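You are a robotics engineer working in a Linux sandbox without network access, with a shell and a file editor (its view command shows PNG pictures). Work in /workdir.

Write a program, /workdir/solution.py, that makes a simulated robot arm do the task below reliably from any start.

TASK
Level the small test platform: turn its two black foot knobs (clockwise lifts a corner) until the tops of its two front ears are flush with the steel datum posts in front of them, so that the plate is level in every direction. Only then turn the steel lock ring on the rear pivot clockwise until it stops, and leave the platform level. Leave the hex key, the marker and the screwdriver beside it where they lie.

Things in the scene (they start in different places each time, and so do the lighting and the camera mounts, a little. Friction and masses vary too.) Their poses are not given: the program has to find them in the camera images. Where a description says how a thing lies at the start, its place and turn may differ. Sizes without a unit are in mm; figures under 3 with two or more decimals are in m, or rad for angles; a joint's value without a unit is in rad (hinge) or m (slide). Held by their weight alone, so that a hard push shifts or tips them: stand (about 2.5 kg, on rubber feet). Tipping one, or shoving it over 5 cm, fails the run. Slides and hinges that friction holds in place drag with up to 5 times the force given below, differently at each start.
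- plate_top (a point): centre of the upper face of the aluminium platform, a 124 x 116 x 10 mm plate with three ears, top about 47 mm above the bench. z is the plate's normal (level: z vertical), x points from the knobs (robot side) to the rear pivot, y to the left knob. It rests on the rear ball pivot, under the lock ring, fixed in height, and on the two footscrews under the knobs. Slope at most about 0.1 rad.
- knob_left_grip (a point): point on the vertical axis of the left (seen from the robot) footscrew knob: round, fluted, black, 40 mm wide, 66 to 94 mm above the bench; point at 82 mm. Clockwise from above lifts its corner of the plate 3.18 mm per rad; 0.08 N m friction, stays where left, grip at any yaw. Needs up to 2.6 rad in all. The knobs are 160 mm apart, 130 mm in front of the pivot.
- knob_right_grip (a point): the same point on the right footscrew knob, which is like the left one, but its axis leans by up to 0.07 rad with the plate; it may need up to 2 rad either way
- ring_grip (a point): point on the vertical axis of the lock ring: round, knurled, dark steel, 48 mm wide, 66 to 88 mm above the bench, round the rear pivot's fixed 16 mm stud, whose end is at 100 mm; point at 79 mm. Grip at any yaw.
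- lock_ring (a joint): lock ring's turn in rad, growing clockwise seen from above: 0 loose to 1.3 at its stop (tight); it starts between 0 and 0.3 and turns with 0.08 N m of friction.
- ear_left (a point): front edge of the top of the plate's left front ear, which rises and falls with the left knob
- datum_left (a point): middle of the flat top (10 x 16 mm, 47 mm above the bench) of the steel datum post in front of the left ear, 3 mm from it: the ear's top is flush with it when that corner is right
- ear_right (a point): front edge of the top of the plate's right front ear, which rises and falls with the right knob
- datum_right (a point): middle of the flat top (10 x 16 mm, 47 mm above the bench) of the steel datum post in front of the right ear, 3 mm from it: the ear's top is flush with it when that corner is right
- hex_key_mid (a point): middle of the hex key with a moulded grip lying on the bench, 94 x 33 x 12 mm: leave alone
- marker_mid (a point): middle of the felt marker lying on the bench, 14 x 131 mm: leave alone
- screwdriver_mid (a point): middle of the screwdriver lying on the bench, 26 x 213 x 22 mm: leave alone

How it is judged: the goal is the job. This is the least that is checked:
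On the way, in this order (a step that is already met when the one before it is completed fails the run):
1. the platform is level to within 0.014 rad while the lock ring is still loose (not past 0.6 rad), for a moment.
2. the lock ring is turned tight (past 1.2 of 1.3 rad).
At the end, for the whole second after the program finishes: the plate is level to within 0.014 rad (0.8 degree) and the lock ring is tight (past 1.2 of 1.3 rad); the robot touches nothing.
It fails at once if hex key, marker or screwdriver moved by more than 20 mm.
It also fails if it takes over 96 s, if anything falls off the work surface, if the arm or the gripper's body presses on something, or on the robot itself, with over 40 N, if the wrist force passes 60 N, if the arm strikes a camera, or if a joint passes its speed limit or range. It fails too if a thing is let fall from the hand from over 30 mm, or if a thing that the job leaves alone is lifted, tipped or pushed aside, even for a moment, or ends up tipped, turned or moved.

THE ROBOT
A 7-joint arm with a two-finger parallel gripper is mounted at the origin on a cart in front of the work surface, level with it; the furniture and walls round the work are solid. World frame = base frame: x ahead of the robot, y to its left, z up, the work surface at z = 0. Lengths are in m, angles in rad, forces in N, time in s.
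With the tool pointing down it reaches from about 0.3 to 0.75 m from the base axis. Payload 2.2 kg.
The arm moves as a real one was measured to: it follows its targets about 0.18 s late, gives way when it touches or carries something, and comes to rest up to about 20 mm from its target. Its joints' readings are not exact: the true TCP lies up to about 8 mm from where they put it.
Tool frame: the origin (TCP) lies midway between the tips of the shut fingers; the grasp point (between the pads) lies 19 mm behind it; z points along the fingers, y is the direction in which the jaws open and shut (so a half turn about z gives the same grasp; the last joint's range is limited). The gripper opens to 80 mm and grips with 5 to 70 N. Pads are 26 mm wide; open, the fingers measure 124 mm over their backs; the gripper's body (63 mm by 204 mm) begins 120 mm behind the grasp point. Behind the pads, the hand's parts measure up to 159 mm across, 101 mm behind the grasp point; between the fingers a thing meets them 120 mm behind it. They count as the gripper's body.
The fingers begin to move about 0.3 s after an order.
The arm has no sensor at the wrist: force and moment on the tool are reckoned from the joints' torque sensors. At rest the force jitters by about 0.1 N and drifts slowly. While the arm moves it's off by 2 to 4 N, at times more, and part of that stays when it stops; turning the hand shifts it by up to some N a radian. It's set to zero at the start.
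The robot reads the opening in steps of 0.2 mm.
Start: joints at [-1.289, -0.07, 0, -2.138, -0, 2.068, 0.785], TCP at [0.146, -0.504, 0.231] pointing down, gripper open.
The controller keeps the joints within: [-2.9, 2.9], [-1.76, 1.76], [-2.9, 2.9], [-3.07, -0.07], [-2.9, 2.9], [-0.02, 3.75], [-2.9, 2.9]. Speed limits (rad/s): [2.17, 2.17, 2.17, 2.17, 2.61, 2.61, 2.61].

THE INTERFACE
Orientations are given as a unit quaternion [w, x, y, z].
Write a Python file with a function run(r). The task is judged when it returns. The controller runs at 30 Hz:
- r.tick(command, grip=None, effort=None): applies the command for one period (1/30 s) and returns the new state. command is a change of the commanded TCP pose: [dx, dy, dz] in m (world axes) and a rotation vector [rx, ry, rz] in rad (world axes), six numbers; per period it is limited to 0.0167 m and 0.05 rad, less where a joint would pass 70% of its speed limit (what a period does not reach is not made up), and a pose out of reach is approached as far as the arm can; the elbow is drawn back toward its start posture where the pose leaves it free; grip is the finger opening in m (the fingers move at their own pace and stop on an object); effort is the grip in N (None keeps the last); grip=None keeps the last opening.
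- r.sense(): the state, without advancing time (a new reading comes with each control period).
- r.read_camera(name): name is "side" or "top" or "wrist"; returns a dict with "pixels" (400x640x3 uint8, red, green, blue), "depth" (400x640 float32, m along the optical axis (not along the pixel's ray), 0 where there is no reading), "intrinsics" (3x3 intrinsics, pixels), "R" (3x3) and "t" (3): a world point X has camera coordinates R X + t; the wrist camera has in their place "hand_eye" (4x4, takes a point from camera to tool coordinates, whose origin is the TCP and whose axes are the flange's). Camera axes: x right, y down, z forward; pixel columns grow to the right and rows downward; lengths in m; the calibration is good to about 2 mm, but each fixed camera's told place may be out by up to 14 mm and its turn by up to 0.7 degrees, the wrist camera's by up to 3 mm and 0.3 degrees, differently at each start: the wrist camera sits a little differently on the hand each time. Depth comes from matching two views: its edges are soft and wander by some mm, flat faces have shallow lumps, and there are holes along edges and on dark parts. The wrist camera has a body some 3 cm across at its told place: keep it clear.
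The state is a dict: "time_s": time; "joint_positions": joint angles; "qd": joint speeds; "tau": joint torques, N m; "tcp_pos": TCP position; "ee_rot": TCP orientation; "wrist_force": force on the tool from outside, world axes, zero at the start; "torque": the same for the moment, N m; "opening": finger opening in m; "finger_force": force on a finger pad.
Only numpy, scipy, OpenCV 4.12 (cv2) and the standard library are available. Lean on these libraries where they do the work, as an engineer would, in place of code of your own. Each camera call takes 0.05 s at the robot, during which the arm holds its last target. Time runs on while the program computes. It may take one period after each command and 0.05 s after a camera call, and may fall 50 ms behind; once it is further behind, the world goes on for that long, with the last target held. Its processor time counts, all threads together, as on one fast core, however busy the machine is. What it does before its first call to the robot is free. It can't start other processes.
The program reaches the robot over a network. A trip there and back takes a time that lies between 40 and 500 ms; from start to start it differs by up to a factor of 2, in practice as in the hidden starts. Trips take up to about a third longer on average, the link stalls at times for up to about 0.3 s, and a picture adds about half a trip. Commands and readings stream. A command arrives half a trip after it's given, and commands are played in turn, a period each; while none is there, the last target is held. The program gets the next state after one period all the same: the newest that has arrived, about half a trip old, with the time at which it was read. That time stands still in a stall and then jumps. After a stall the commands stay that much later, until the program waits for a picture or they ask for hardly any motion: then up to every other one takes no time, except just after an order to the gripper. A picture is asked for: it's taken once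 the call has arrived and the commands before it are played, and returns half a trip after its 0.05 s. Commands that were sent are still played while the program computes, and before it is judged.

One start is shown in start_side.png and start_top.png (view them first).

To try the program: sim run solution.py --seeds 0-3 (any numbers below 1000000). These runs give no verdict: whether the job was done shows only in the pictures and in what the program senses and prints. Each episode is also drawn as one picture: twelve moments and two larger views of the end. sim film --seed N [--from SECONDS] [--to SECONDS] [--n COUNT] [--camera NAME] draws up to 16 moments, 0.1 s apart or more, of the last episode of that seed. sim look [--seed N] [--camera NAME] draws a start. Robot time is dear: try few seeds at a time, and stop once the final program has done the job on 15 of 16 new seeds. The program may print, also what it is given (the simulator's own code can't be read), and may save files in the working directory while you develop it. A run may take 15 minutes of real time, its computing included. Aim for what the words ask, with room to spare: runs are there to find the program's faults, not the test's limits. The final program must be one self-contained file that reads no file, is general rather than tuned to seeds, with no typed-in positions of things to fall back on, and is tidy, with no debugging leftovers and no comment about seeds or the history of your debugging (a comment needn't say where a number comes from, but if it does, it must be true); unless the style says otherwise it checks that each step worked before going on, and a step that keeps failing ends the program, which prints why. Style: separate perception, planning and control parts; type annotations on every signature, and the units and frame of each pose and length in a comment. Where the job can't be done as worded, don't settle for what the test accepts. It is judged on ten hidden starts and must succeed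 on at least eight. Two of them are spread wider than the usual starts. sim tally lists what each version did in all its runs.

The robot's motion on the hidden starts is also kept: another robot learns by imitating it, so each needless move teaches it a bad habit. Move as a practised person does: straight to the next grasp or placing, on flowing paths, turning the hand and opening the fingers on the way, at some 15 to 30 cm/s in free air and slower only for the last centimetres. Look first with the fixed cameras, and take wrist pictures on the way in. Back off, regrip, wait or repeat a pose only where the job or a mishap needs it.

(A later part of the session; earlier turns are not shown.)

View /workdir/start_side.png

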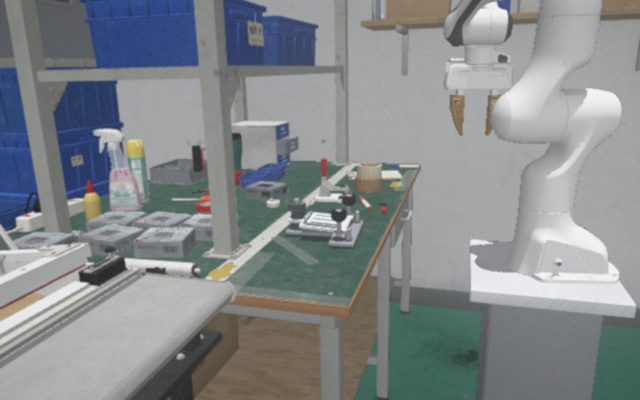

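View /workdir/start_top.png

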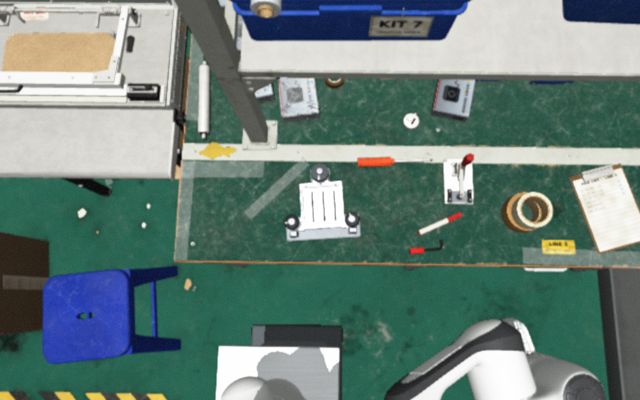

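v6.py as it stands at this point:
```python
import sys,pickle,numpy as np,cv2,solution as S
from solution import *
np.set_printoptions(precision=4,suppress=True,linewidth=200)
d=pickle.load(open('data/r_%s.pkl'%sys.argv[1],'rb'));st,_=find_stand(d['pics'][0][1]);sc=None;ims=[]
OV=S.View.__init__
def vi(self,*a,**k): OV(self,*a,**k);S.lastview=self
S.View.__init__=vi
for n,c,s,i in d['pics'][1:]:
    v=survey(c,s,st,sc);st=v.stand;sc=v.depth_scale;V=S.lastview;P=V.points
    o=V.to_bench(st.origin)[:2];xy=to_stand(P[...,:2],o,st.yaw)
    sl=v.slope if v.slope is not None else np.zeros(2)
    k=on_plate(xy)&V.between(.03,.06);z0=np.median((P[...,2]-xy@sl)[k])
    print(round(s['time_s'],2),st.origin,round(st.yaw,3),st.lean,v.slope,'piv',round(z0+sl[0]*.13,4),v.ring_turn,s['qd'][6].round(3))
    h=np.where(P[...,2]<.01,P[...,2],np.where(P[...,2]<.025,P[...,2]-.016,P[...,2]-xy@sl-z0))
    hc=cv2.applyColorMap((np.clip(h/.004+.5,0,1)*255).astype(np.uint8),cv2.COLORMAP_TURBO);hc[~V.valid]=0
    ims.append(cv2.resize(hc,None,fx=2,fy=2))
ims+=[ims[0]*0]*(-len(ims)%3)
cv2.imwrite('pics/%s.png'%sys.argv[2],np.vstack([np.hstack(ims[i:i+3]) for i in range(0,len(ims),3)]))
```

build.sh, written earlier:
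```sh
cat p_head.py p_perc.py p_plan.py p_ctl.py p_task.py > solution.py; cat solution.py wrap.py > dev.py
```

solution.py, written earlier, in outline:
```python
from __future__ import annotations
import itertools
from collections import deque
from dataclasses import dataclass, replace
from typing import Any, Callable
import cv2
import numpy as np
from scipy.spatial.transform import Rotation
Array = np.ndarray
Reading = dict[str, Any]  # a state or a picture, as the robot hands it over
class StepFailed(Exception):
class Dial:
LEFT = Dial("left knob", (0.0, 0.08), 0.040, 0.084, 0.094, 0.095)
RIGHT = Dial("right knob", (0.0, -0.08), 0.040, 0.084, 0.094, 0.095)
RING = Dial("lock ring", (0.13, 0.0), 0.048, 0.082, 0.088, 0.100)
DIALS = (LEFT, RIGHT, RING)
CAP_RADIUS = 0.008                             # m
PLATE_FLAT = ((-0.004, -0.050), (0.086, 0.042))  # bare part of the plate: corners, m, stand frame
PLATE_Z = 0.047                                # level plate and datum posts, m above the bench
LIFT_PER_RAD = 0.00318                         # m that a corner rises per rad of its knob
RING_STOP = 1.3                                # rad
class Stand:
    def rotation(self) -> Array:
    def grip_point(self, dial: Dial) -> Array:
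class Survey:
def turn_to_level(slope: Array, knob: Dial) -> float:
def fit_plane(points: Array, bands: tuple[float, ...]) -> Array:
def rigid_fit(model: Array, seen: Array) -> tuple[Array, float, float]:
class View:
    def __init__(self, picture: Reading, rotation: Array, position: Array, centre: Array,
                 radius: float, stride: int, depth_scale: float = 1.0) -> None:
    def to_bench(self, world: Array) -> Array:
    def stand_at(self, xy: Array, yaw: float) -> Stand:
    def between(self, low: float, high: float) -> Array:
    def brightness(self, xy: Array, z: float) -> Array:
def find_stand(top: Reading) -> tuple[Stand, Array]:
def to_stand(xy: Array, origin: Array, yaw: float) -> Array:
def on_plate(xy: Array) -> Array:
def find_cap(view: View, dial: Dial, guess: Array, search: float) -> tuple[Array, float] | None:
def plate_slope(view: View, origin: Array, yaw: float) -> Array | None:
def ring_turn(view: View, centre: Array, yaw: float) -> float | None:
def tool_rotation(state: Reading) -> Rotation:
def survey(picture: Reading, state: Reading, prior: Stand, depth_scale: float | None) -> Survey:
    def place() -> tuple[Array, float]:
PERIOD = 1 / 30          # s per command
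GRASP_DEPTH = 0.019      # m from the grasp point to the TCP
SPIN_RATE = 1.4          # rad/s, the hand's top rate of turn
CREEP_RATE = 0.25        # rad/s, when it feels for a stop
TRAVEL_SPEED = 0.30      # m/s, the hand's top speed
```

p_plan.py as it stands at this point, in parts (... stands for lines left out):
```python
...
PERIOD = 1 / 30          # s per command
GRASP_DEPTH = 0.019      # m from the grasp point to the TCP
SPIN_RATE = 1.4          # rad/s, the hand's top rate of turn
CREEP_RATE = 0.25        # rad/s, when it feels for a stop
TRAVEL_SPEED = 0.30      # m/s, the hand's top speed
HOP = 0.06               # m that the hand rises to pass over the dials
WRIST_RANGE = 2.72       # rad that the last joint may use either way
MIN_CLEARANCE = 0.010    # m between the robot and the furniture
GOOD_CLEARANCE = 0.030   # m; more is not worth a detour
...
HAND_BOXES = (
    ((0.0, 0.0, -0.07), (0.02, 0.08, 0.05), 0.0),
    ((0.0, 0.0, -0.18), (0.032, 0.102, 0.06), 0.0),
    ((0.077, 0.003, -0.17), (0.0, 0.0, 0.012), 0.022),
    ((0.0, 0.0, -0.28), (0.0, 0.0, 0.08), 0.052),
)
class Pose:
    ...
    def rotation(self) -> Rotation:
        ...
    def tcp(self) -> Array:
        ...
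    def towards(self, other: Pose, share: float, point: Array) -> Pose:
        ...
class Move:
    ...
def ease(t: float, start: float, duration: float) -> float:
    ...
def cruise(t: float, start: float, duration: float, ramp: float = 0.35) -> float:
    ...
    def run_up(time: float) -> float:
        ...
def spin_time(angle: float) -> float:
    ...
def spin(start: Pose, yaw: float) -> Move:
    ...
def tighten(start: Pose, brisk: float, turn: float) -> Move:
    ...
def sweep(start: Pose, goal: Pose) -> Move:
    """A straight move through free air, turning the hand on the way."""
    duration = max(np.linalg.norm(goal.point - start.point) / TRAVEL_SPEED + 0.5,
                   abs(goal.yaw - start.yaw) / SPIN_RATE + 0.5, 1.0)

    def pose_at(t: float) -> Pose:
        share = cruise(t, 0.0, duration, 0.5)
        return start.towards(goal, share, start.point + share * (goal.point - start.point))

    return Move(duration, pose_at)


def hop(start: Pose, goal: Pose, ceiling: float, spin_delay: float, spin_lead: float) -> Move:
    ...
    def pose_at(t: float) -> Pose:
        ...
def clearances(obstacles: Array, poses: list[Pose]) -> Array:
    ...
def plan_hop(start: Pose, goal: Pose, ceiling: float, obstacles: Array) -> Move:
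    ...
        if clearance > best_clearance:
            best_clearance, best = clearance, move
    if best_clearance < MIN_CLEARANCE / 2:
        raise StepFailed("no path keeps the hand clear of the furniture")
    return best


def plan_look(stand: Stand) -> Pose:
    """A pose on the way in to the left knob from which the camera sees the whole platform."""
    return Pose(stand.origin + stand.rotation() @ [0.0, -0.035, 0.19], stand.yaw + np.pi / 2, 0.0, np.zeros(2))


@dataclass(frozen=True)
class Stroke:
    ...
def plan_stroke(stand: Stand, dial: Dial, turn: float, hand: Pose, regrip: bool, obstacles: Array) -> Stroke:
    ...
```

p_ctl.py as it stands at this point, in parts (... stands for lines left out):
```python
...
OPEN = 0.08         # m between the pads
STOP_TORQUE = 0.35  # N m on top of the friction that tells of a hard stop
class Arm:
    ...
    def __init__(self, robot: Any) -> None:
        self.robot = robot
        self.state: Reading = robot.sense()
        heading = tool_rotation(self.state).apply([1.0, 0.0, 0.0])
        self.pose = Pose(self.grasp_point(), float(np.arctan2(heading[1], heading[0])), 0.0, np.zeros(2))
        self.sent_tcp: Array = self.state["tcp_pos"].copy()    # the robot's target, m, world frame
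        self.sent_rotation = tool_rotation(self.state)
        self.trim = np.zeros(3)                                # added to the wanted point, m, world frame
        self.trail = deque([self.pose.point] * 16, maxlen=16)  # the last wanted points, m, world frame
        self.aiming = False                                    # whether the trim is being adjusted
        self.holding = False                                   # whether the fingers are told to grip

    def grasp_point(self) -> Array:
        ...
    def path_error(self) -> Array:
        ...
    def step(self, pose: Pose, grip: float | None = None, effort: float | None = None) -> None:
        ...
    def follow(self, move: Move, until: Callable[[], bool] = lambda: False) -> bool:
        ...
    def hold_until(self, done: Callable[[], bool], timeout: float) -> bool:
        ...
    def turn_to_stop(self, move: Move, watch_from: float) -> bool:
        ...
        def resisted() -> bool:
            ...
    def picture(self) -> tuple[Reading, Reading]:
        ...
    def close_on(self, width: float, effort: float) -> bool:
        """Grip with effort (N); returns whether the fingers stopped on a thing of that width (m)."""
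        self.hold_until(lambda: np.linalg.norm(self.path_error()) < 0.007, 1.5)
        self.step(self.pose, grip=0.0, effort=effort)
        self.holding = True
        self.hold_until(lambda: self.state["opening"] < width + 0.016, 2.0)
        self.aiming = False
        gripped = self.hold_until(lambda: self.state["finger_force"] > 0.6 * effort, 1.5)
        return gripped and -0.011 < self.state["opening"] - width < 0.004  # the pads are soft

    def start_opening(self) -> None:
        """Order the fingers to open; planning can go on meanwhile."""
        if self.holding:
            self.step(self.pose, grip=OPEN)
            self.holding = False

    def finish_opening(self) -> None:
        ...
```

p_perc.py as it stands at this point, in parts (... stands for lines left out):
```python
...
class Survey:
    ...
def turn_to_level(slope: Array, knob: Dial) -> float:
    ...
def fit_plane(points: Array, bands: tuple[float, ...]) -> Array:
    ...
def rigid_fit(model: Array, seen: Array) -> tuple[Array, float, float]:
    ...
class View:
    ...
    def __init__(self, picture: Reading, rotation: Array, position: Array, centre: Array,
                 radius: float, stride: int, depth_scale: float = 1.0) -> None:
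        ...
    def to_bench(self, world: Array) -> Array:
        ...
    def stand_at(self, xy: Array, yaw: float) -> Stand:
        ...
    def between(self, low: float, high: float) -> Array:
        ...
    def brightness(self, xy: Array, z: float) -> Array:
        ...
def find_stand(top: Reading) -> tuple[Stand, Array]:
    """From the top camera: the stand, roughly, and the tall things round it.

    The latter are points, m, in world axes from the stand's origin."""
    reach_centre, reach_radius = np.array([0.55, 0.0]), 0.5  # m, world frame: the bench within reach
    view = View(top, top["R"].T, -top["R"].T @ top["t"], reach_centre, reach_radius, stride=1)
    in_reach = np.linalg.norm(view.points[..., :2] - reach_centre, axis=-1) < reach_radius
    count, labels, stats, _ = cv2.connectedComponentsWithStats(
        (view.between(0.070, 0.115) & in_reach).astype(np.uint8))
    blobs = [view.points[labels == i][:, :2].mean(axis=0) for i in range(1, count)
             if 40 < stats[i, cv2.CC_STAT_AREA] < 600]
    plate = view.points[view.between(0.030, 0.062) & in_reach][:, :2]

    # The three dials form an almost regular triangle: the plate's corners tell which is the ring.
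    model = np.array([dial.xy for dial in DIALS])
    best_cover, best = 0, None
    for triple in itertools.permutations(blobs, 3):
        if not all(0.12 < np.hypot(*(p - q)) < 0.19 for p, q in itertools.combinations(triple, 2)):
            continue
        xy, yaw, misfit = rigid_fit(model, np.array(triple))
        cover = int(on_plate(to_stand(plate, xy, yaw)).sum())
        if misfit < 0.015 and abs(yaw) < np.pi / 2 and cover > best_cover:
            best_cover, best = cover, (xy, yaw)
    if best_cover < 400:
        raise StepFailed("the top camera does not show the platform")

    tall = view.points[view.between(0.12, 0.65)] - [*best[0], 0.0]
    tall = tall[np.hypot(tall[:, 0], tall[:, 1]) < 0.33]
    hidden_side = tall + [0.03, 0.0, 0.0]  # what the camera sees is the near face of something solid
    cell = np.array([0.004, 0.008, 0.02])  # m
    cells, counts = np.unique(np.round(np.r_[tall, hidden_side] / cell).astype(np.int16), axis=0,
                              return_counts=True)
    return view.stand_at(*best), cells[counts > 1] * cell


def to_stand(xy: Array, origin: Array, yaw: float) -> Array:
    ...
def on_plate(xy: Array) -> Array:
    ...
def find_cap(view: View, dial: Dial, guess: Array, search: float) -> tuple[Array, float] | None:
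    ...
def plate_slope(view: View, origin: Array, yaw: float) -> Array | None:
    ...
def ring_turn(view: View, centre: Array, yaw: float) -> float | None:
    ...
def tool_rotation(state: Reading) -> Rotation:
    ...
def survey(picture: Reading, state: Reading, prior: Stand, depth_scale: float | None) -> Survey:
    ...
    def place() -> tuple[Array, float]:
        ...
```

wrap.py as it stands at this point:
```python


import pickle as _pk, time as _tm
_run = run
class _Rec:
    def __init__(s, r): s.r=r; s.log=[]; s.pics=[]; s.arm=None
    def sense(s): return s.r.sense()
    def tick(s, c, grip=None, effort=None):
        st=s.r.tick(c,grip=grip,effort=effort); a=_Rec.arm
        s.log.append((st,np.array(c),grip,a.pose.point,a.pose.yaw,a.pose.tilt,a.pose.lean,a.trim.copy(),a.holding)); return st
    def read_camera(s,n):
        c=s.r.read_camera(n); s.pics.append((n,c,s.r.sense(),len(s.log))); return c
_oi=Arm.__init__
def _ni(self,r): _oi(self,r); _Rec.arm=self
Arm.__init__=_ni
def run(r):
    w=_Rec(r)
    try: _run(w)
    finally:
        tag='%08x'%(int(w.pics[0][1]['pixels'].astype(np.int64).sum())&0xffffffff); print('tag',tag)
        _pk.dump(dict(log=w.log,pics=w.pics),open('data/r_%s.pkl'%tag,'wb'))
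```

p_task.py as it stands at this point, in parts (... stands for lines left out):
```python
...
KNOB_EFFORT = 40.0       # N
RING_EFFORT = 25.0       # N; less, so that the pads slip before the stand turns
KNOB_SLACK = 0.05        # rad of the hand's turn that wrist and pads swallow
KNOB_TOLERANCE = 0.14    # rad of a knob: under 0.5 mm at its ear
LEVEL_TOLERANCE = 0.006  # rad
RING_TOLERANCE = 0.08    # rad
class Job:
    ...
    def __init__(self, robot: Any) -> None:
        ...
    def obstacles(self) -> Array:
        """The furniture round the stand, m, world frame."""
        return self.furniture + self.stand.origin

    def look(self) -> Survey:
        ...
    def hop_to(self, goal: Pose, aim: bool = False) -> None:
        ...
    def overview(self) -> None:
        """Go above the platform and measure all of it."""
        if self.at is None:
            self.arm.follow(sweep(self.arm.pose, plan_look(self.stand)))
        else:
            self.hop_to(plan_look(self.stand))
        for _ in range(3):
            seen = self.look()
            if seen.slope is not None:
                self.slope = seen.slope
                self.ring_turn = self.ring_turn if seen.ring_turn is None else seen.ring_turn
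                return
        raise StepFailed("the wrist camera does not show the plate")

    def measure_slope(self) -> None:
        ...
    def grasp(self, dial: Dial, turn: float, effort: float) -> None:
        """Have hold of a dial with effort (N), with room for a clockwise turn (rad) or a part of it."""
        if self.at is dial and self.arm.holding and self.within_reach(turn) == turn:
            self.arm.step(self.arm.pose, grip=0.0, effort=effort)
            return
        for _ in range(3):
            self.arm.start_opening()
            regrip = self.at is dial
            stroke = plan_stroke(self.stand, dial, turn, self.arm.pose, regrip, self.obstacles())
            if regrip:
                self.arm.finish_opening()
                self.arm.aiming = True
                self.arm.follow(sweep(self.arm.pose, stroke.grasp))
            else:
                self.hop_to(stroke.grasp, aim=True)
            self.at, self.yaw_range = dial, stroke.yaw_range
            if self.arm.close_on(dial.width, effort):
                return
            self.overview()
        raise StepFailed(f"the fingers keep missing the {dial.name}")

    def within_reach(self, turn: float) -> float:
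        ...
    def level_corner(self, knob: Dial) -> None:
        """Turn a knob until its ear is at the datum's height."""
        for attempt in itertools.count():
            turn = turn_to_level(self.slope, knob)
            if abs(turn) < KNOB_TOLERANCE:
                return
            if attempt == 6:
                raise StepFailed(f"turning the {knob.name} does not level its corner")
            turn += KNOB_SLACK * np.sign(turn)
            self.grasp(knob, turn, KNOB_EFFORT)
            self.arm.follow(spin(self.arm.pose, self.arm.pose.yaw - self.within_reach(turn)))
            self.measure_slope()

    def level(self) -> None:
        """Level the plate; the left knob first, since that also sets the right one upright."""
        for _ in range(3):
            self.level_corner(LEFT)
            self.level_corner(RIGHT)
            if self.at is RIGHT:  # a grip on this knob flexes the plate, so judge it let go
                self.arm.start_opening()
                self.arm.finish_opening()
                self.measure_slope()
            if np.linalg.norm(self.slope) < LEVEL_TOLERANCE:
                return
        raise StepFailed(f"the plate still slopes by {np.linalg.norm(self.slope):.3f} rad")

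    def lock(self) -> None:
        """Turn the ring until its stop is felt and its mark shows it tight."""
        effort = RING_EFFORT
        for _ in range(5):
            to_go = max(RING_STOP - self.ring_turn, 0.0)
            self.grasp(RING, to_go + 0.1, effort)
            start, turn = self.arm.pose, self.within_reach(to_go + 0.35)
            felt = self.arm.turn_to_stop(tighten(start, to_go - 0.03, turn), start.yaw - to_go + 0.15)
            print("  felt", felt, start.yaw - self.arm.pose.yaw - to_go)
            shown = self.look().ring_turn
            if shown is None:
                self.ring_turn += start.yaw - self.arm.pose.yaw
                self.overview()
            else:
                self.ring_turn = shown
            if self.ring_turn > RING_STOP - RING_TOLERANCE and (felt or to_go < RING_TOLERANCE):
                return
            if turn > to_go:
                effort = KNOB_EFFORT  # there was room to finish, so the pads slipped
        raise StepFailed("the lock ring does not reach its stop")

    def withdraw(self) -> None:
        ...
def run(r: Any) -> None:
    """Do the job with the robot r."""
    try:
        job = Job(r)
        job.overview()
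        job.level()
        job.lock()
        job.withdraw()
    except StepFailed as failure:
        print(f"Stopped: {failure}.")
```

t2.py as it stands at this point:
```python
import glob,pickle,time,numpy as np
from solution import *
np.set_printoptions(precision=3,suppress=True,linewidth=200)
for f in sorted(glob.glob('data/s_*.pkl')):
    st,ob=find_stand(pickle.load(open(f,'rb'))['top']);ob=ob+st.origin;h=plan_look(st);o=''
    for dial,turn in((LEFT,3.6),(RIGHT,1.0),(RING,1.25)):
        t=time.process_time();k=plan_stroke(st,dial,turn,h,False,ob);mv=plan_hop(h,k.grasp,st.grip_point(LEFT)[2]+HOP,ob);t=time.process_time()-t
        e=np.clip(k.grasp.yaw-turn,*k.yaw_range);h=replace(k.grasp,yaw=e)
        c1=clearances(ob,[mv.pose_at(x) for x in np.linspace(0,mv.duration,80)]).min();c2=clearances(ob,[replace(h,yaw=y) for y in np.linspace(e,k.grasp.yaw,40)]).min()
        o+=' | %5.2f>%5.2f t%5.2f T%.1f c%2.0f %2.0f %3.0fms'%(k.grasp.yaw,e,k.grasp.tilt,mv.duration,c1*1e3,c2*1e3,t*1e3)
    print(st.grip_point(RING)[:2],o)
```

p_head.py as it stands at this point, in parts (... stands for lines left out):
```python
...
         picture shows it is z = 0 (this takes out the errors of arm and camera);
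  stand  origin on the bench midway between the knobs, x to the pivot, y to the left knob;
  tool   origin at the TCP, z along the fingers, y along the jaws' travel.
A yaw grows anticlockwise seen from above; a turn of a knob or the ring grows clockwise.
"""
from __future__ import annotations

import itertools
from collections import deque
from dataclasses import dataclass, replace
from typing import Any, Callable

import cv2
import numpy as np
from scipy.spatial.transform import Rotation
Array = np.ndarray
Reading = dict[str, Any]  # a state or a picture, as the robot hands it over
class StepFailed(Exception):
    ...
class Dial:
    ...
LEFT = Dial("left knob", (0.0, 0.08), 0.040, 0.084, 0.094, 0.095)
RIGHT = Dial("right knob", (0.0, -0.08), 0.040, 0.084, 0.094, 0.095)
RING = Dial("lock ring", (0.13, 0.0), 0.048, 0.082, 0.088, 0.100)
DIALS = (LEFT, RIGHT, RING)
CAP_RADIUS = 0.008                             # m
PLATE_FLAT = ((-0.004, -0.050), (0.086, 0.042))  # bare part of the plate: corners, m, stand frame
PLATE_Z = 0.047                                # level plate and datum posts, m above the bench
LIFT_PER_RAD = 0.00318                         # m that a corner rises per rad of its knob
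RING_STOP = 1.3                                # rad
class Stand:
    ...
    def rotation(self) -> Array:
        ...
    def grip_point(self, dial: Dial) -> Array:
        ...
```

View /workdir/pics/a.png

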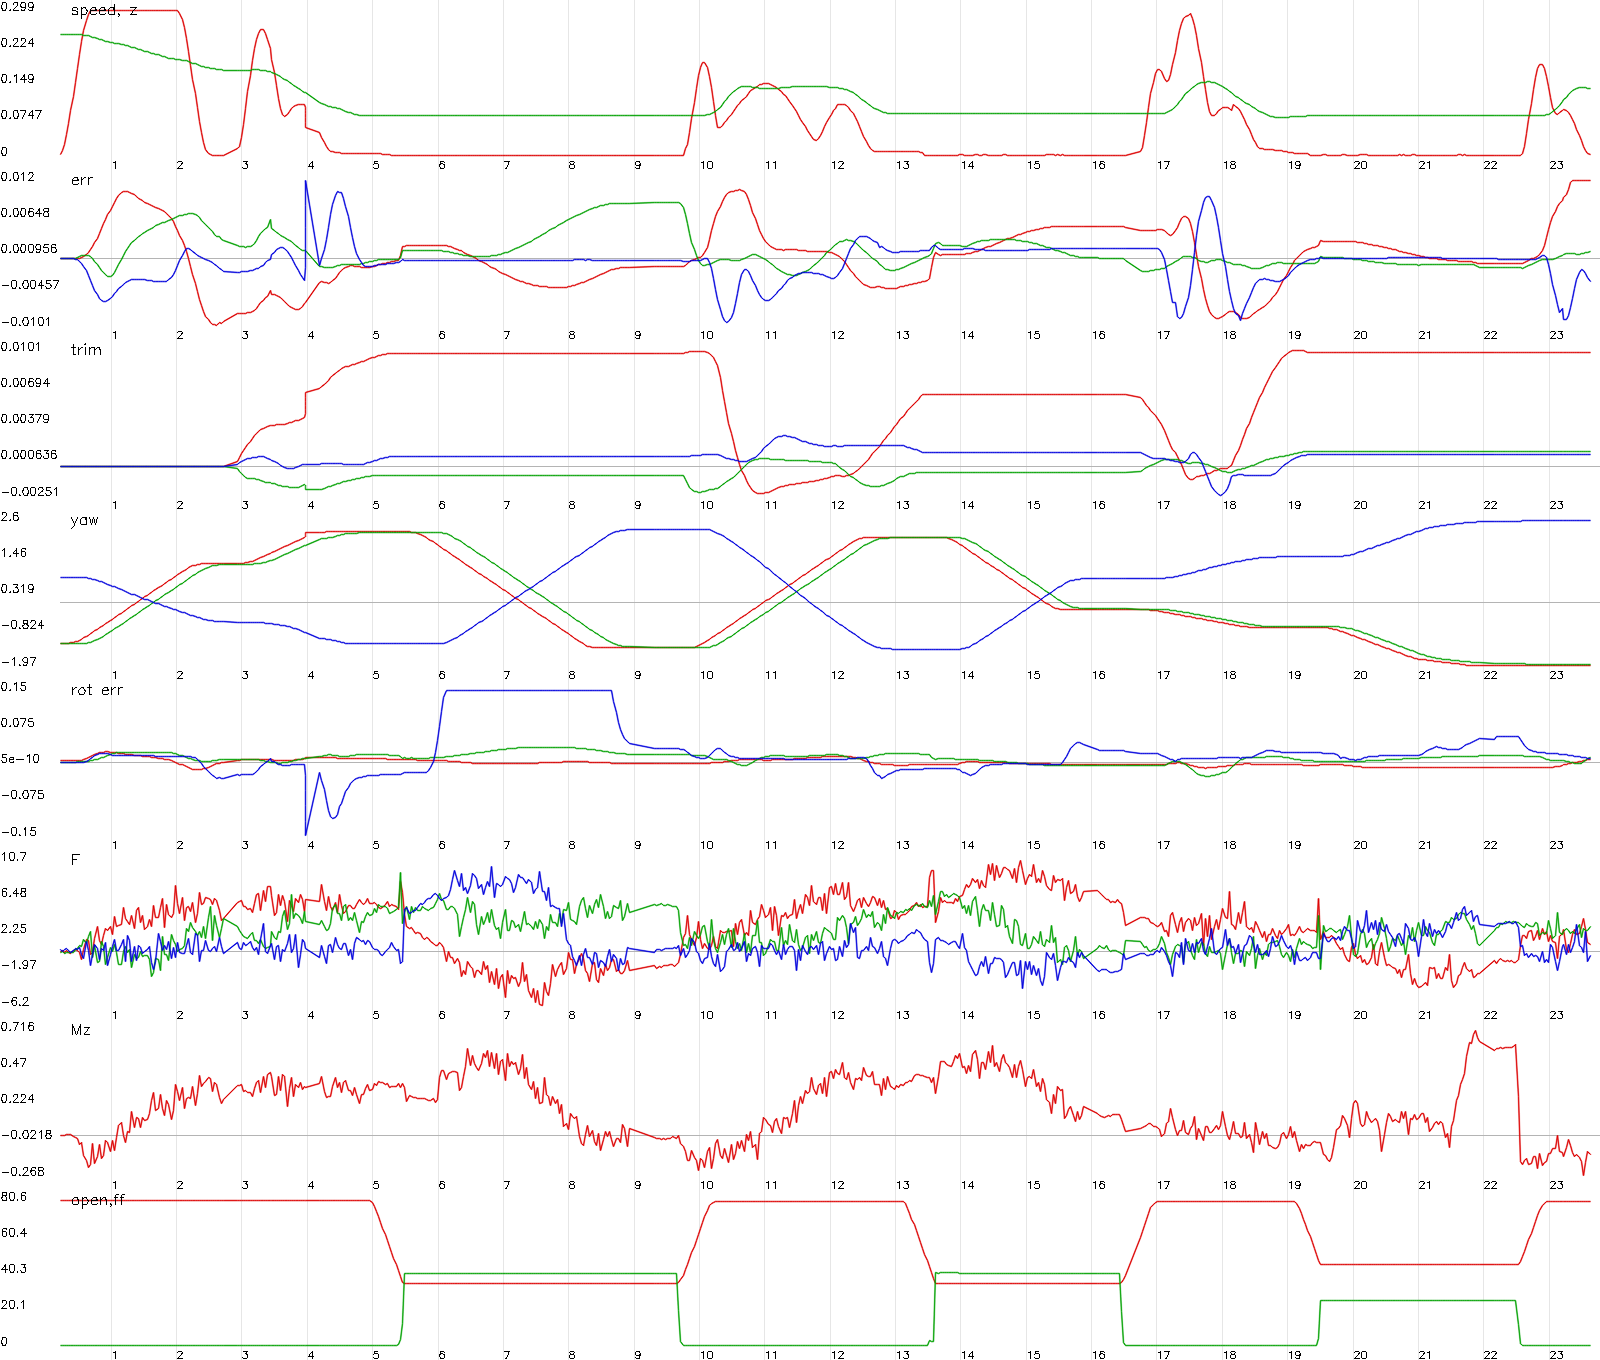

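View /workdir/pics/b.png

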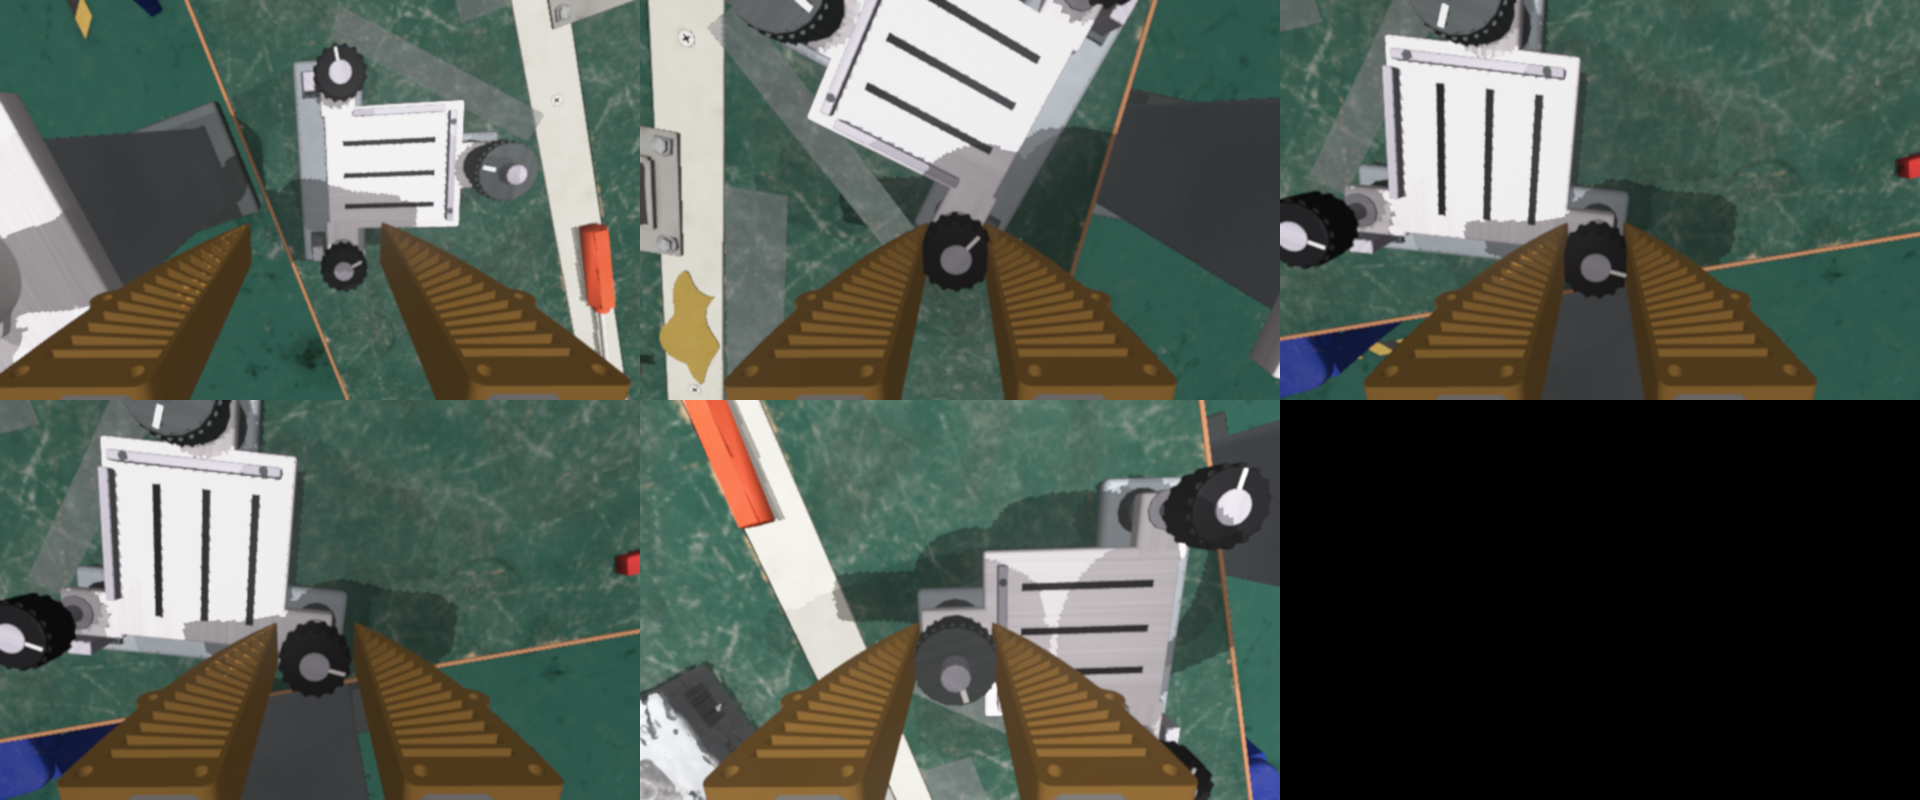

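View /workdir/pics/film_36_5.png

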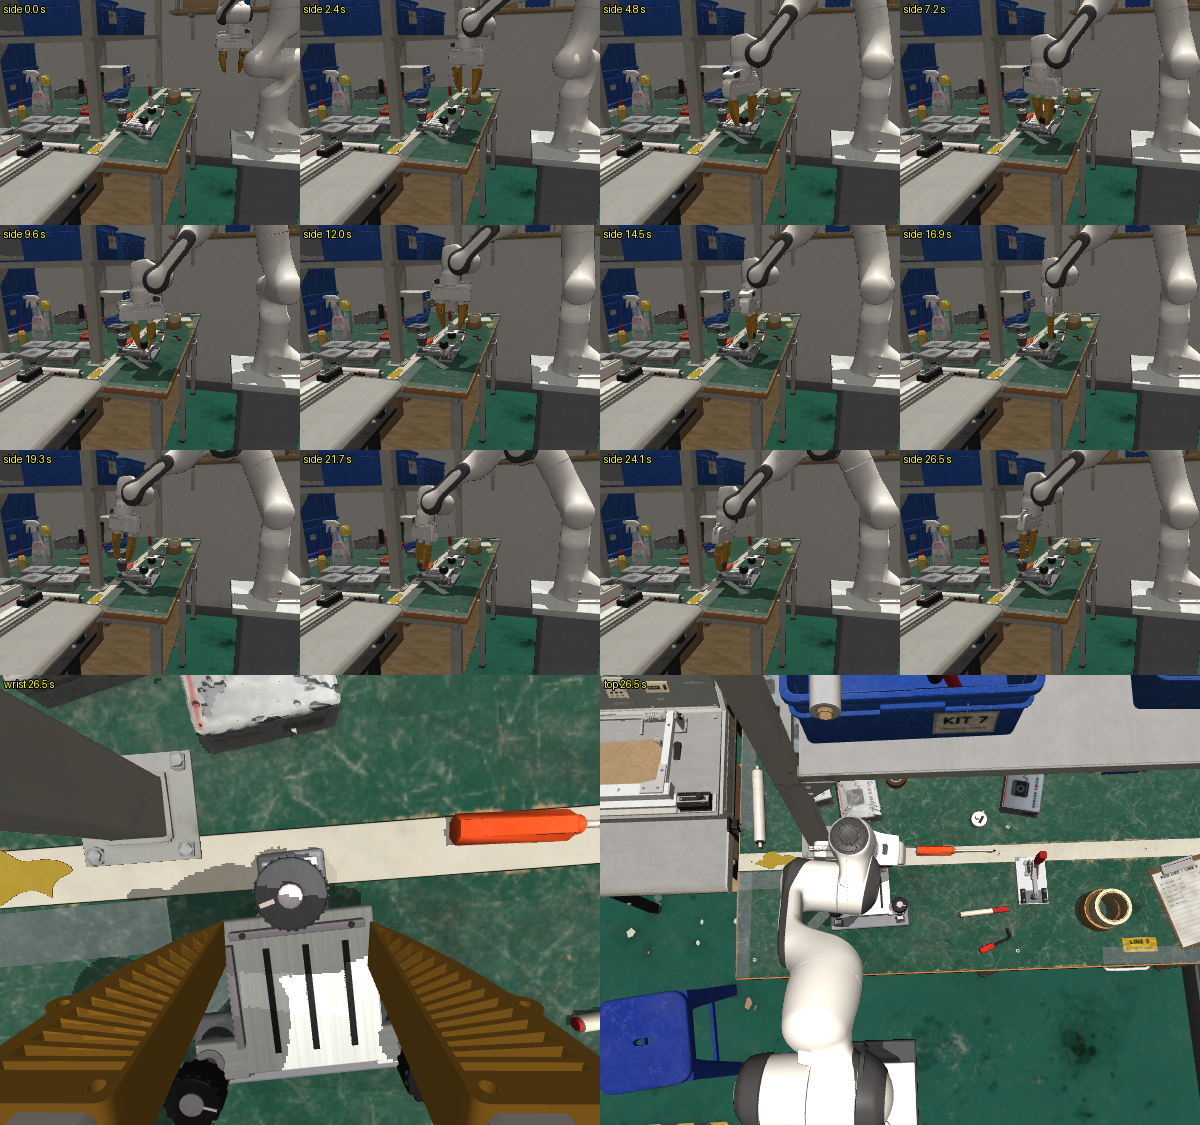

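```bash
cd /workdir; cat > t4.py <<'E'
import solution as S,glob,pickle,numpy as np,sys,os
from solution import *
np.set_printoptions(precision=1,suppress=True,linewidth=220)
for f in sorted(glob.glob('data/r_*'),key=os.path.getmtime)[-int(sys.argv[1]):]:
    d=pickle.load(open(f,'rb'));L=d['log'];ff=np.array([l[0]['finger_force'] for l in L])>15
    gp=np.array([l[0]['tcp_pos']-tool_rotation(l[0]).apply([0,0,.019]) for l in L]);X=np.array([tool_rotation(l[0]).apply([1,0,0]) for l in L])
    on=np.flatnonzero(ff[1:]&~ff[:-1])+1;off=np.flatnonzero(~ff[1:]&ff[:-1]);o=f[-12:-4]
    for a,b in zip(on,off):
        z=gp[a:b,:2]@[1,1j];x=X[a:b,:2]@[1,1j];tgt=L[a][3];e=gp[a-4]-tgt
        ent=max(np.hypot(*(gp[i]-tgt)[:2]) for i in range(a-50,a-3) if gp[i,2]-tgt[2]<.03)
        w=np.linalg.lstsq(np.c_[np.ones(b-a),-x],z,rcond=None)[0];span=abs(np.unwrap(np.angle(x))[-1]-np.angle(x[0]))
        o+=' | in %4.1f err %s'%(ent*1e3,e*1e3)+(' off %s'%(np.array([w[1].real,w[1].imag])*1e3) if span>1.8 else '')
    print(o)
    c=d['pics'][1][1];im=c['pixels'].astype(int);m=(c['depth']>0)&(c['depth']<.2);m=cv2.morphologyEx(m.astype(np.uint8),cv2.MORPH_OPEN,np.ones((3,3)))
    br=(im[...,0]>1.15*im[...,1])&(im[...,1]>1.25*im[...,2])&(cv2.dilate(m,np.ones((9,9)))>0);br=cv2.morphologyEx(br.astype(np.uint8),cv2.MORPH_OPEN,np.ones((2,2)))
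    tips=[]
    for sl in(slice(200,320),slice(320,440)):
        r,cc=np.nonzero(br[:,sl]);k=r<=r.min()+1;tips+=[r.min(),cc[k].mean()+sl.start]
    print('      tips',np.array(tips))
E
python3 t4.py 6; for t in 053aaf89 057fb571; do python3 v6.py $t a; done
```

```text
056ea34f | in  6.0 err [-1.2 -0.5 -0.8] off [2.1 0.1] | in  2.2 err [ 1.   0.6 -1. ] off [-1.  -0.8] | in 10.8 err [ 0.4 -0.7 -0.4] | in 13.7 err [ 4.6  0.1 -0.4]
      tips [229.  242.9 230.  382.6]
059823c8 | in  5.1 err [ 2.3 -2.5 -0.6] | in  9.0 err [ 4.4 -1.  -2.7] off [8.3 0.1] | in 10.0 err [ 0.4  0.4 -0.4] | in  7.6 err [3.3 0.3 0.4] | in  8.8 err [7.  4.4 0.9]
      tips [229.  247.9 229.  387.6]
055577a2 | in  3.9 err [-0.3 -0.1 -0.6] off [4.1 0.1] | in  4.9 err [-3.3  0.3  1.3] off [-2.6 -0.6] | in  9.2 err [ 1.7 -0.7 -0.1]
      tips [225.  246.5 225.  385.6]
057fb571 | in  4.4 err [-3.   0.2 -2.2] off [-0. -0.] | in  4.4 err [ 0.2  0.9 -0.7] off [-1.9 -0.4] | in  7.3 err [ 1.5 -1.9 -0.2]
      tips [227.  246.4 226.  385.6]
0557865f | in  2.9 err [-2.4 -1.2 -3.6] off [2.3 0.1] | in  5.1 err [ 0.4  0.4 -0.3] off [-2.4 -0.4] | in  9.7 err [ 1.8 -0.5 -1.7]
      tips [223.  247.5 224.  387.6]
053aaf89 | in  4.7 err [ 1.2 -1.4 -1.9] off [ 6.3 -1.4] | in  4.7 err [-2.4  1.7 -0.3] | in  7.4 err [-0.4  2.7 -2.3]
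      tips [229.  248.4 231.  387.5]
2.85 [ 0.5393 -0.1386  0.0003] -0.425 [-0.0194 -0.0042] [ 0.0595 -0.0553] piv 0.0478 0.04143527792141383 -0.047
8.82 [ 0.5408 -0.1291  0.0018] -0.425 [-0.0159 -0.0022] [0.0108 0.021 ] piv 0.0476 None 0.031
13.87 [ 0.5386 -0.131  -0.0008] -0.425 [-0.0171 -0.0015] [ 0.0131 -0.0199] piv 0.0476 None 0.023
14.47 [ 0.5384 -0.1331 -0.0008] -0.425 [-0.0171 -0.0018] [-0.0019  0.0011] piv 0.0477 None 0.001
21.7 [ 0.5432 -0.1356  0.0003] -0.425 [-0.0142 -0.0102] [0.0001 0.0018] piv 0.0477 1.3738054859126054 0.001
3.23 [ 0.5023 -0.1143  0.002 ] 0.171 [-0.0196  0.0008] [ 0.0686 -0.0336] piv 0.0472 0.23117829145010244 -0.042
9.23 [ 0.5002 -0.1095  0.0032] 0.171 [-0.0114 -0.0078] [0.0226 0.0388] piv 0.0471 None 0.012
15.5 [ 0.5033 -0.1098  0.0015] 0.171 [-0.0131  0.0004] [ 0.0061 -0.0089] piv 0.0472 None 0.026
16.08 [ 0.5023 -0.1114  0.0015] 0.171 [-0.0127  0.0001] [-0.0011  0.0003] piv 0.0471 None -0.001
21.41 [ 0.5019 -0.1068  0.0024] 0.165 [-0.017  -0.0078] [-0.0012  0.0003] piv 0.0471 1.3405753045426931 0.04
```

```bash
cd /workdir; python3 - <<'E'
s=open('p_plan.py').read()
i=s.index('def plan_look')
s=s[:i]+'''def plan_look(stand: Stand, obstacles: Array) -> Pose:
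    """A pose on the way in to the left knob, clear of obstacles (m, world frame), that shows it all."""
    above = stand.origin + stand.rotation() @ [0.0, -0.035, 0.19]
    poses = [Pose(above - [back, 0.0, 0.0], stand.yaw + np.pi / 2, 0.0, np.zeros(2))
             for back in (0.0, 0.015, 0.03, 0.045, 0.06)]
    return poses[int(clearances(obstacles, poses).argmax())]


def plan_stroke(stand: Stand, dial: Dial, turn: float, hand: Pose, regrip: bool,
                obstacles: Array) -> tuple[Pose, float]:
    """The grasp for a clockwise turn (rad) of a dial, and the part of that turn (rad) it has room for.

    Grasps are weighed in seconds: for turning the hand there, regrips, tilt, coming near the
    obstacles (m, world frame), and ending with the plate out of the camera's sight.  In a regrip
    the hand stays at the dial, so the way back to the new yaw must be free as well."""
    point = stand.grip_point(dial)
    straight = np.arctan2(point[1], point[0]) + np.pi / 4  # the yaw with the last joint at zero
    step = 0.08                                            # rad
    yaws = straight + np.arange(-WRIST_RANGE, WRIST_RANGE + step / 2, step)
    to_plate = np.mean(PLATE_FLAT, axis=0) - dial.xy
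    plate_heading = stand.yaw + np.arctan2(to_plate[1], to_plate[0])
    free_time = 0.0 if regrip else 0.8                     # s of turning that the way there hides

    best_cost, best = np.inf, None
    for tilt in (hand.tilt,) if regrip else (0.0, -0.08, 0.08, -0.16, 0.16, -0.24, 0.24):
        tilt_cost = 6 * abs(tilt) + 20 * max(abs(tilt) - 0.16, 0.0)
        if free_time + tilt_cost > best_cost:
            break
        room = clearances(obstacles, [Pose(point, yaw, tilt, stand.lean) for yaw in yaws])
        for strokes, start in itertools.product(range(1, 5), yaws):
            end = start - turn / strokes
            if not yaws[0] <= end <= yaws[-1]:
                continue
            used = (start, end, hand.yaw) if regrip else (start, end)
            least = room[(yaws > min(used) - step / 2) & (yaws < max(used) + step / 2)].min()
            off_plate = abs((end - plate_heading + np.pi) % (2 * np.pi) - np.pi)
            cost = (max(abs(start - hand.yaw) / SPIN_RATE, free_time) + 4 * (strokes - 1) + tilt_cost
                    + 150 * (GOOD_CLEARANCE - least) + 0.3 * off_plate + 3 * min(max(off_plate - 1, 0), 1))
            if least >= (MIN_CLEARANCE / 2 if regrip else MIN_CLEARANCE) and cost < best_cost:
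                best_cost, best = cost, (Pose(point, start, tilt, stand.lean), turn / strokes)
        if best and room.min() >= GOOD_CLEARANCE:
            break
    if best is None:
        raise StepFailed(f"there is no room to turn the {dial.name}")
    return best


'''
s=s.replace("abs(goal.yaw - start.yaw) / SPIN_RATE + 0.5, 1.0)","abs(goal.yaw - start.yaw) / SPIN_RATE + 0.5)")
open('p_plan.py','w').write(s)

s=open('p_ctl.py').read()
i=s.index('    def start_opening')
s=s[:i]+'''    def release(self) -> None:
        """Open the fingers and wait until they have let go."""
        self.step(self.pose, grip=OPEN)
        if not self.hold_until(lambda: self.state["finger_force"] < 1.0, 2.0):
            raise StepFailed("the fingers do not open")


'''
s=s.replace('        self.holding = False                                   # whether the fingers are told to grip\n','').replace('        self.holding = True\n','')
open('p_ctl.py','w').write(s)

s=open('p_perc.py').read()
s=s.replace('''    count, labels, stats, _ = cv2.connectedComponentsWithStats(
        (view.between(0.070, 0.115) & in_reach).astype(np.uint8))
    blobs = [view.points[labels == i][:, :2].mean(axis=0) for i in range(1, count)
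             if 40 < stats[i, cv2.CC_STAT_AREA] < 600]
''','''    tops = view.between(0.070, 0.115) & in_reach
    count, labels, stats, _ = cv2.connectedComponentsWithStats(
        cv2.morphologyEx(tops.astype(np.uint8), cv2.MORPH_CLOSE, np.ones((3, 3), np.uint8)))
    blobs = [view.points[tops & (labels == i)][:, :2].mean(axis=0) for i in range(1, count)
             if 30 < stats[i, cv2.CC_STAT_AREA] < 600]
''')
open('p_perc.py','w').write(s)
s=open('wrap.py').read().replace('a.holding','a.aiming')
s=s.replace("def run(r):","""_ol=Job.look
def _nl(self):
    v=_ol(self); print("  %.2f" % self.arm.state["time_s"], self.at and self.at.name, None if v.slope is None else (v.slope.round(4).tolist(), round(turn_to_level(v.slope, LEFT), 2), round(turn_to_level(v.slope, RIGHT), 2)), v.ring_turn and round(v.ring_turn,3), 'tilt',self.arm.pose.tilt); return v
Job.look=_nl
_ot=Arm.turn_to_stop
def _nt(self,m,w):
    f=_ot(self,m,w); print('  felt',f,round(w-.15-self.pose.yaw,3)); return f
Arm.turn_to_stop=_nt
def run(r):""")
open('wrap.py','w').write(s)
E
cat > p_task.py <<'E'
# ----------------------------------------------------------------------- the job

KNOB_EFFORT = 40.0       # N
RING_EFFORT = 28.0       # N; less, so that at the stop the pads slip rather than turn the stand
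KNOB_SLACK = 0.04        # rad of the hand's turn that wrist and pads swallow
KNOB_TOLERANCE = 0.16    # rad of a knob: 0.5 mm at its ear
LEVEL_TOLERANCE = 0.007  # rad, before locking
LEVEL_LIMIT = 0.014      # rad, the most that counts as level
RING_TOLERANCE = 0.08    # rad


def retried(action: Callable[[], Any]) -> Any:
    """The result of an action that may fail twice before its failure counts."""
    for _ in range(2):
        with contextlib.suppress(StepFailed):
            return action()
    return action()


class Job:
    """Levels the platform and locks it, checking each turn in a wrist picture."""

    def __init__(self, robot: Any) -> None:
        self.arm = Arm(robot)
        self.stand, self.furniture = retried(lambda: find_stand(robot.read_camera("top")))
        self.depth_scale: float | None = None
        self.slope = np.zeros(2)     # rad, as in Survey
        self.ring_turn = 0.0         # rad, as in Survey
        self.at: Dial | None = None  # the dial that the fingers are round

    def obstacles(self) -> Array:
        """The furniture round the stand, m, world frame."""
        return self.furniture + self.stand.origin

    def look(self) -> Survey:
        """Take a wrist picture from where the hand is, and keep what it shows."""
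        seen = retried(lambda: survey(*self.arm.picture(), self.stand, self.depth_scale))
        self.stand, self.depth_scale = seen.stand, seen.depth_scale
        if seen.slope is not None:
            self.slope = seen.slope
        if seen.ring_turn is not None and self.at in (None, RING):  # from a knob it is seen too aslant
            self.ring_turn = seen.ring_turn
        return seen

    def hop_to(self, goal: Pose) -> None:
        """Take the open hand over the dials to goal."""
        self.arm.follow(plan_hop(self.arm.pose, goal, self.stand.grip_point(LEFT)[2] + HOP, self.obstacles()))
        self.at = None

    def overview(self) -> None:
        """Go above the platform and measure all of it."""
        goal = plan_look(self.stand, self.obstacles())
        if self.at is None:
            self.arm.follow(sweep(self.arm.pose, goal))
        else:
            self.hop_to(goal)
        if all(self.look().slope is None for _ in range(3)):
            raise StepFailed("the wrist camera does not show the plate")

    def grasp(self, dial: Dial, turn: float, effort: float) -> float:
        """Grip a dial with effort (N) for a clockwise turn (rad); returns the part there is room for."""
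        for _ in range(3):
            regrip = self.at is dial
            pose, part = plan_stroke(self.stand, dial, turn, self.arm.pose, regrip, self.obstacles())
            self.arm.aiming = True
            if regrip:
                self.arm.follow(sweep(self.arm.pose, pose))
            else:
                self.hop_to(pose)
            self.at = dial
            if self.arm.close_on(dial.width, effort):
                return part
            self.arm.release()
            self.overview()
        raise StepFailed(f"the fingers keep missing the {dial.name}")

    def level_corner(self, knob: Dial) -> None:
        """Turn a knob until its ear is at the height of the datum post."""
        for attempt in itertools.count():
            turn = turn_to_level(self.slope, knob)
            if abs(turn) < KNOB_TOLERANCE:
                return
            if attempt == 6:
                raise StepFailed(f"turning the {knob.name} does not level its corner")
            part = self.grasp(knob, turn + KNOB_SLACK * np.sign(turn), KNOB_EFFORT)
            self.arm.follow(spin(self.arm.pose, self.arm.pose.yaw - part))
            self.arm.release()  # before looking, since a grip on a knob can flex the plate
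            if self.look().slope is None:
                self.overview()

    def level(self) -> None:
        """Level the plate; the left knob first, since that also sets the right one upright."""
        for _ in range(3):
            self.level_corner(LEFT)
            self.level_corner(RIGHT)
            if np.linalg.norm(self.slope) < LEVEL_TOLERANCE:
                return
        raise StepFailed(f"the plate still slopes by {np.linalg.norm(self.slope):.3f} rad")

    def lock(self) -> None:
        """Turn the ring until its mark shows it tight and the hand has pressed it against its stop."""
        effort = RING_EFFORT
        for _ in range(6):
            to_go = max(RING_STOP - self.ring_turn, 0.0)
            part = self.grasp(RING, to_go + 0.25, effort)
            start = self.arm.pose
            felt = self.arm.turn_to_stop(tighten(start, to_go, part), start.yaw - to_go + 0.15)
            turned = start.yaw - self.arm.pose.yaw
            self.arm.release()
            self.ring_turn = min(self.ring_turn + turned, RING_STOP)
            if self.look().ring_turn is None and not felt:
                self.overview()
            if self.ring_turn > RING_STOP - RING_TOLERANCE and (felt or turned > to_go + 0.2):
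                return
            if turned > to_go:
                effort = KNOB_EFFORT  # the hand turned far enough, so the pads slipped
        raise StepFailed("the lock ring does not reach its stop")

    def finish(self) -> None:
        """Lift the hand clear, and check the plate as it was last seen."""
        if self.at is not None:
            self.hop_to(replace(self.arm.pose, point=self.arm.pose.point + [-0.04, 0.0, HOP]))
        if np.linalg.norm(self.slope) > LEVEL_LIMIT:
            raise StepFailed("the plate went out of level while it was being locked")


def run(r: Any) -> None:
    """Do the job with the robot r."""
    try:
        job = Job(r)
        job.overview()
        job.level()
        job.lock()
        job.finish()
    except StepFailed as failure:
        print(f"Stopped: {failure}.")
    else:
        print(f"Done: plate's slope {np.linalg.norm(job.slope):.4f} rad, ring at {job.ring_turn:.2f} rad.")
E
sed -i 's/^import itertools/import contextlib\nimport itertools/' p_head.py; sh build.sh
cat > t5.py <<'E'
import glob,pickle,time,numpy as np
from solution import *
np.set_printoptions(precision=3,suppress=True,linewidth=200)
F=sorted(glob.glob('data/s_*.pkl'))
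def sim(st,ob,tl,tr):
    h=plan_look(st,ob);o='look c%2.0f'%(clearances(ob,[h])[0]*1e3)
    mv=sweep(Pose(np.array([.146,-.504,.25]),-1.289,0,np.zeros(2)),h);cm=clearances(ob,[mv.pose_at(x) for x in np.linspace(0,mv.duration,40)]).min();ns=0
    for dial,turn in((LEFT,tl),(RIGHT,tr),(RING,1.45)):
        re=False;o+=' |'
        while abs(turn)>.01:
            try:
                g,p=plan_stroke(st,dial,turn,h,re,ob);mv=sweep(h,g) if re else plan_hop(h,g,st.grip_point(LEFT)[2]+HOP,ob)
            except StepFailed as e: return o+str(e),-1,9
            h=replace(g,yaw=g.yaw-p);turn-=p;re=True;ns+=1
            c1=clearances(ob,[mv.pose_at(x) for x in np.linspace(0,mv.duration,60)]).min();c2=clearances(ob,[replace(h,yaw=y) for y in np.linspace(h.yaw,g.yaw,40)]).min();cm=min(cm,c1,c2)
            o+=' %5.2f>%5.2f t%5.2f T%.1f c%2.0f %2.0f;'%(g.yaw,h.yaw,g.tilt,mv.duration,c1*1e3,c2*1e3)
    try: plan_hop(h,replace(h,point=h.point+[-.04,0,HOP]),st.grip_point(LEFT)[2]+HOP,ob)
    except StepFailed as e: return o+'W'+str(e),-1,9
    return o,cm,ns
for f in F:
    st,ob=find_stand(pickle.load(open(f,'rb'))['top']);o,cm,ns=sim(st,ob+st.origin,3.8,2.0)
    if cm<.022 or ns>3:print(st.grip_point(RING)[:2],o)
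print('wide')
st,ob=find_stand(pickle.load(open(F[1],'rb'))['top']);ob=ob+st.origin;z=st.origin[2]
rng=np.random.default_rng(0);n=0
for i in range(150):
    y=rng.uniform(-.75,.75);g=np.array([rng.uniform(.6,.675),rng.uniform(-.25,.2)]);s=Stand(np.r_[g-.13*np.array([np.cos(y),np.sin(y)]),z],y,np.zeros(2))
    o,cm,ns=sim(s,ob,rng.uniform(3,5),rng.uniform(-2.5,3.3))
    if cm<.012 or ns>4:print(g,round(y,2),o)
E
OMP_NUM_THREADS=1 python3 t5.py
```

```text
[0.633 0.018] look c30 |  2.86>-0.94 t 0.00 T1.5 c30 30; |  2.31> 0.31 t 0.00 T2.8 c30 30; |  1.13>-0.32 t 0.16 T1.9 c27 19;
[ 0.663 -0.052] look c30 |  2.67>-1.13 t 0.00 T1.5 c30 30; |  2.14> 0.14 t 0.00 T2.8 c30 30; |  1.27>-0.18 t 0.16 T1.9 c19 19;
[0.655 0.007] look c30 |  2.89>-0.91 t 0.00 T1.5 c30 30; |  2.36> 0.36 t 0.00 T2.8 c30 30; |  1.04>-0.41 t 0.16 T1.9 c24 17;
[ 0.67  -0.066] look c30 |  0.98>-0.92 t 0.16 T1.5 c27 30;  0.98>-0.92 t 0.16 T1.9 c30 30; |  1.54>-0.46 t 0.00 T2.2 c30 30; |  3.41> 1.96 t-0.08 T4.2 c21 12;
[0.652 0.077] look c30 |  2.54>-1.26 t 0.00 T1.5 c30 30; |  2.01> 0.01 t 0.00 T2.8 c30 30; |  3.62> 2.17 t-0.16 T3.5 c27  9;Wno path keeps the hand clear of the furniture
[ 0.613 -0.155] look c30 |  2.77>-1.03 t 0.00 T1.5 c30 30; |  2.16> 0.16 t 0.00 T2.7 c30 30; | -0.66>-2.11 t 0.00 T1.9 c30 30;
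[0.63  0.066] look c30 |  2.54>-1.26 t 0.00 T1.5 c30 30; |  2.00>-0.00 t 0.00 T2.8 c30 30; |  3.37> 2.64 t-0.08 T3.9 c30 30;  3.37> 2.64 t-0.08 T1.0 c30 30;
[ 0.609 -0.203] look c30 |  2.68>-1.12 t 0.00 T1.5 c30 30; |  2.17> 0.17 t 0.00 T2.8 c30 30; | -0.74>-2.19 t 0.00 T1.9 c30 30;
wide
[ 0.67  -0.052] 0.19 look c30 |  3.03>-1.88 t 0.00 T1.5 c30 30; |  0.67> 0.27 t 0.00 T2.3 c30 30; |  0.95>-0.50 t 0.16 T1.9 c20 21;Wno path keeps the hand clear of the furniture
[0.661 0.032] -0.13 look c30 |  3.26>-1.66 t 0.00 T1.7 c30 30; | -0.39>-0.04 t 0.00 T1.9 c30 30; |  3.55> 3.07 t-0.16 T4.0 c29 18;  3.55> 3.07 t-0.16 T0.8 c18 18;  3.55> 3.07 t-0.16 T0.8 c18 18;
[ 0.666 -0.037] -0.16 look c30 |  3.06>-1.77 t 0.00 T1.6 c30 30; |  1.88>-0.06 t 0.00 T3.1 c30 30; |  1.05>-0.40 t 0.16 T1.9 c20 11;
[0.672 0.11 ] -0.48 look c30 |  2.45>-1.51 t 0.00 T1.5 c30 30; |  1.85>-0.37 t 0.00 T2.9 c30 30; |  3.27> 2.54 t-0.24 T4.9 c10 16;  3.27> 2.54 t-0.24 T1.0 c16 16;
[0.629 0.089] -0.49 look c30 |  2.37>-1.51 t 0.00 T1.5 c30 30; |  0.55>-0.36 t 0.00 T1.9 c30 30; |  3.65> 2.20 t-0.16 T3.8 c24 12;
[0.654 0.191] 0.69 look c30 |  3.35>-0.80 t 0.00 T1.5 c30 30; |  1.02>-0.58 t 0.16 T2.0 c23 30;  1.02>-0.58 t 0.16 T1.6 c30 30; |no path keeps the hand clear of the furniture
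[ 0.662 -0.071] 0.41 look c30 |  2.85>-0.74 t 0.00 T1.5 c30 30; |  0.38> 1.27 t 0.00 T1.9 c30 30; |  0.44>-1.01 t 0.16 T1.9 c23 25;Wno path keeps the hand clear of the furniture
[0.658 0.124] 0.75 look c30 |  3.13>-0.39 t 0.00 T1.5 c30 30; |  0.19> 1.80 t 0.00 T1.9 c30 30; |no path keeps the hand clear of the furniture
[ 0.67  -0.062] -0.33 look c30 |  2.32>-1.45 t 0.00 T1.5 c24 24; |  0.84>-0.20 t 0.00 T2.1 c25 30; |  0.85>-0.60 t 0.16 T1.9 c24 26;Wno path keeps the hand clear of the furniture
[ 0.65  -0.151] -0.71 look c30 |  2.22>-1.94 t 0.00 T2.4 c10 19; |  1.50>-0.62 t 0.00 T3.4 c26 30; |  3.28> 1.83 t-0.16 T3.2 c30 26;
[ 0.674 -0.063] -0.12 look c30 |  2.12>-1.24 t 0.00 T1.5 c30 30; |  1.99>-0.04 t 0.00 T2.8 c30 30; |  0.85>-0.60 t 0.16 T3.0 c19 24;Wno path keeps the hand clear of the furniture
```

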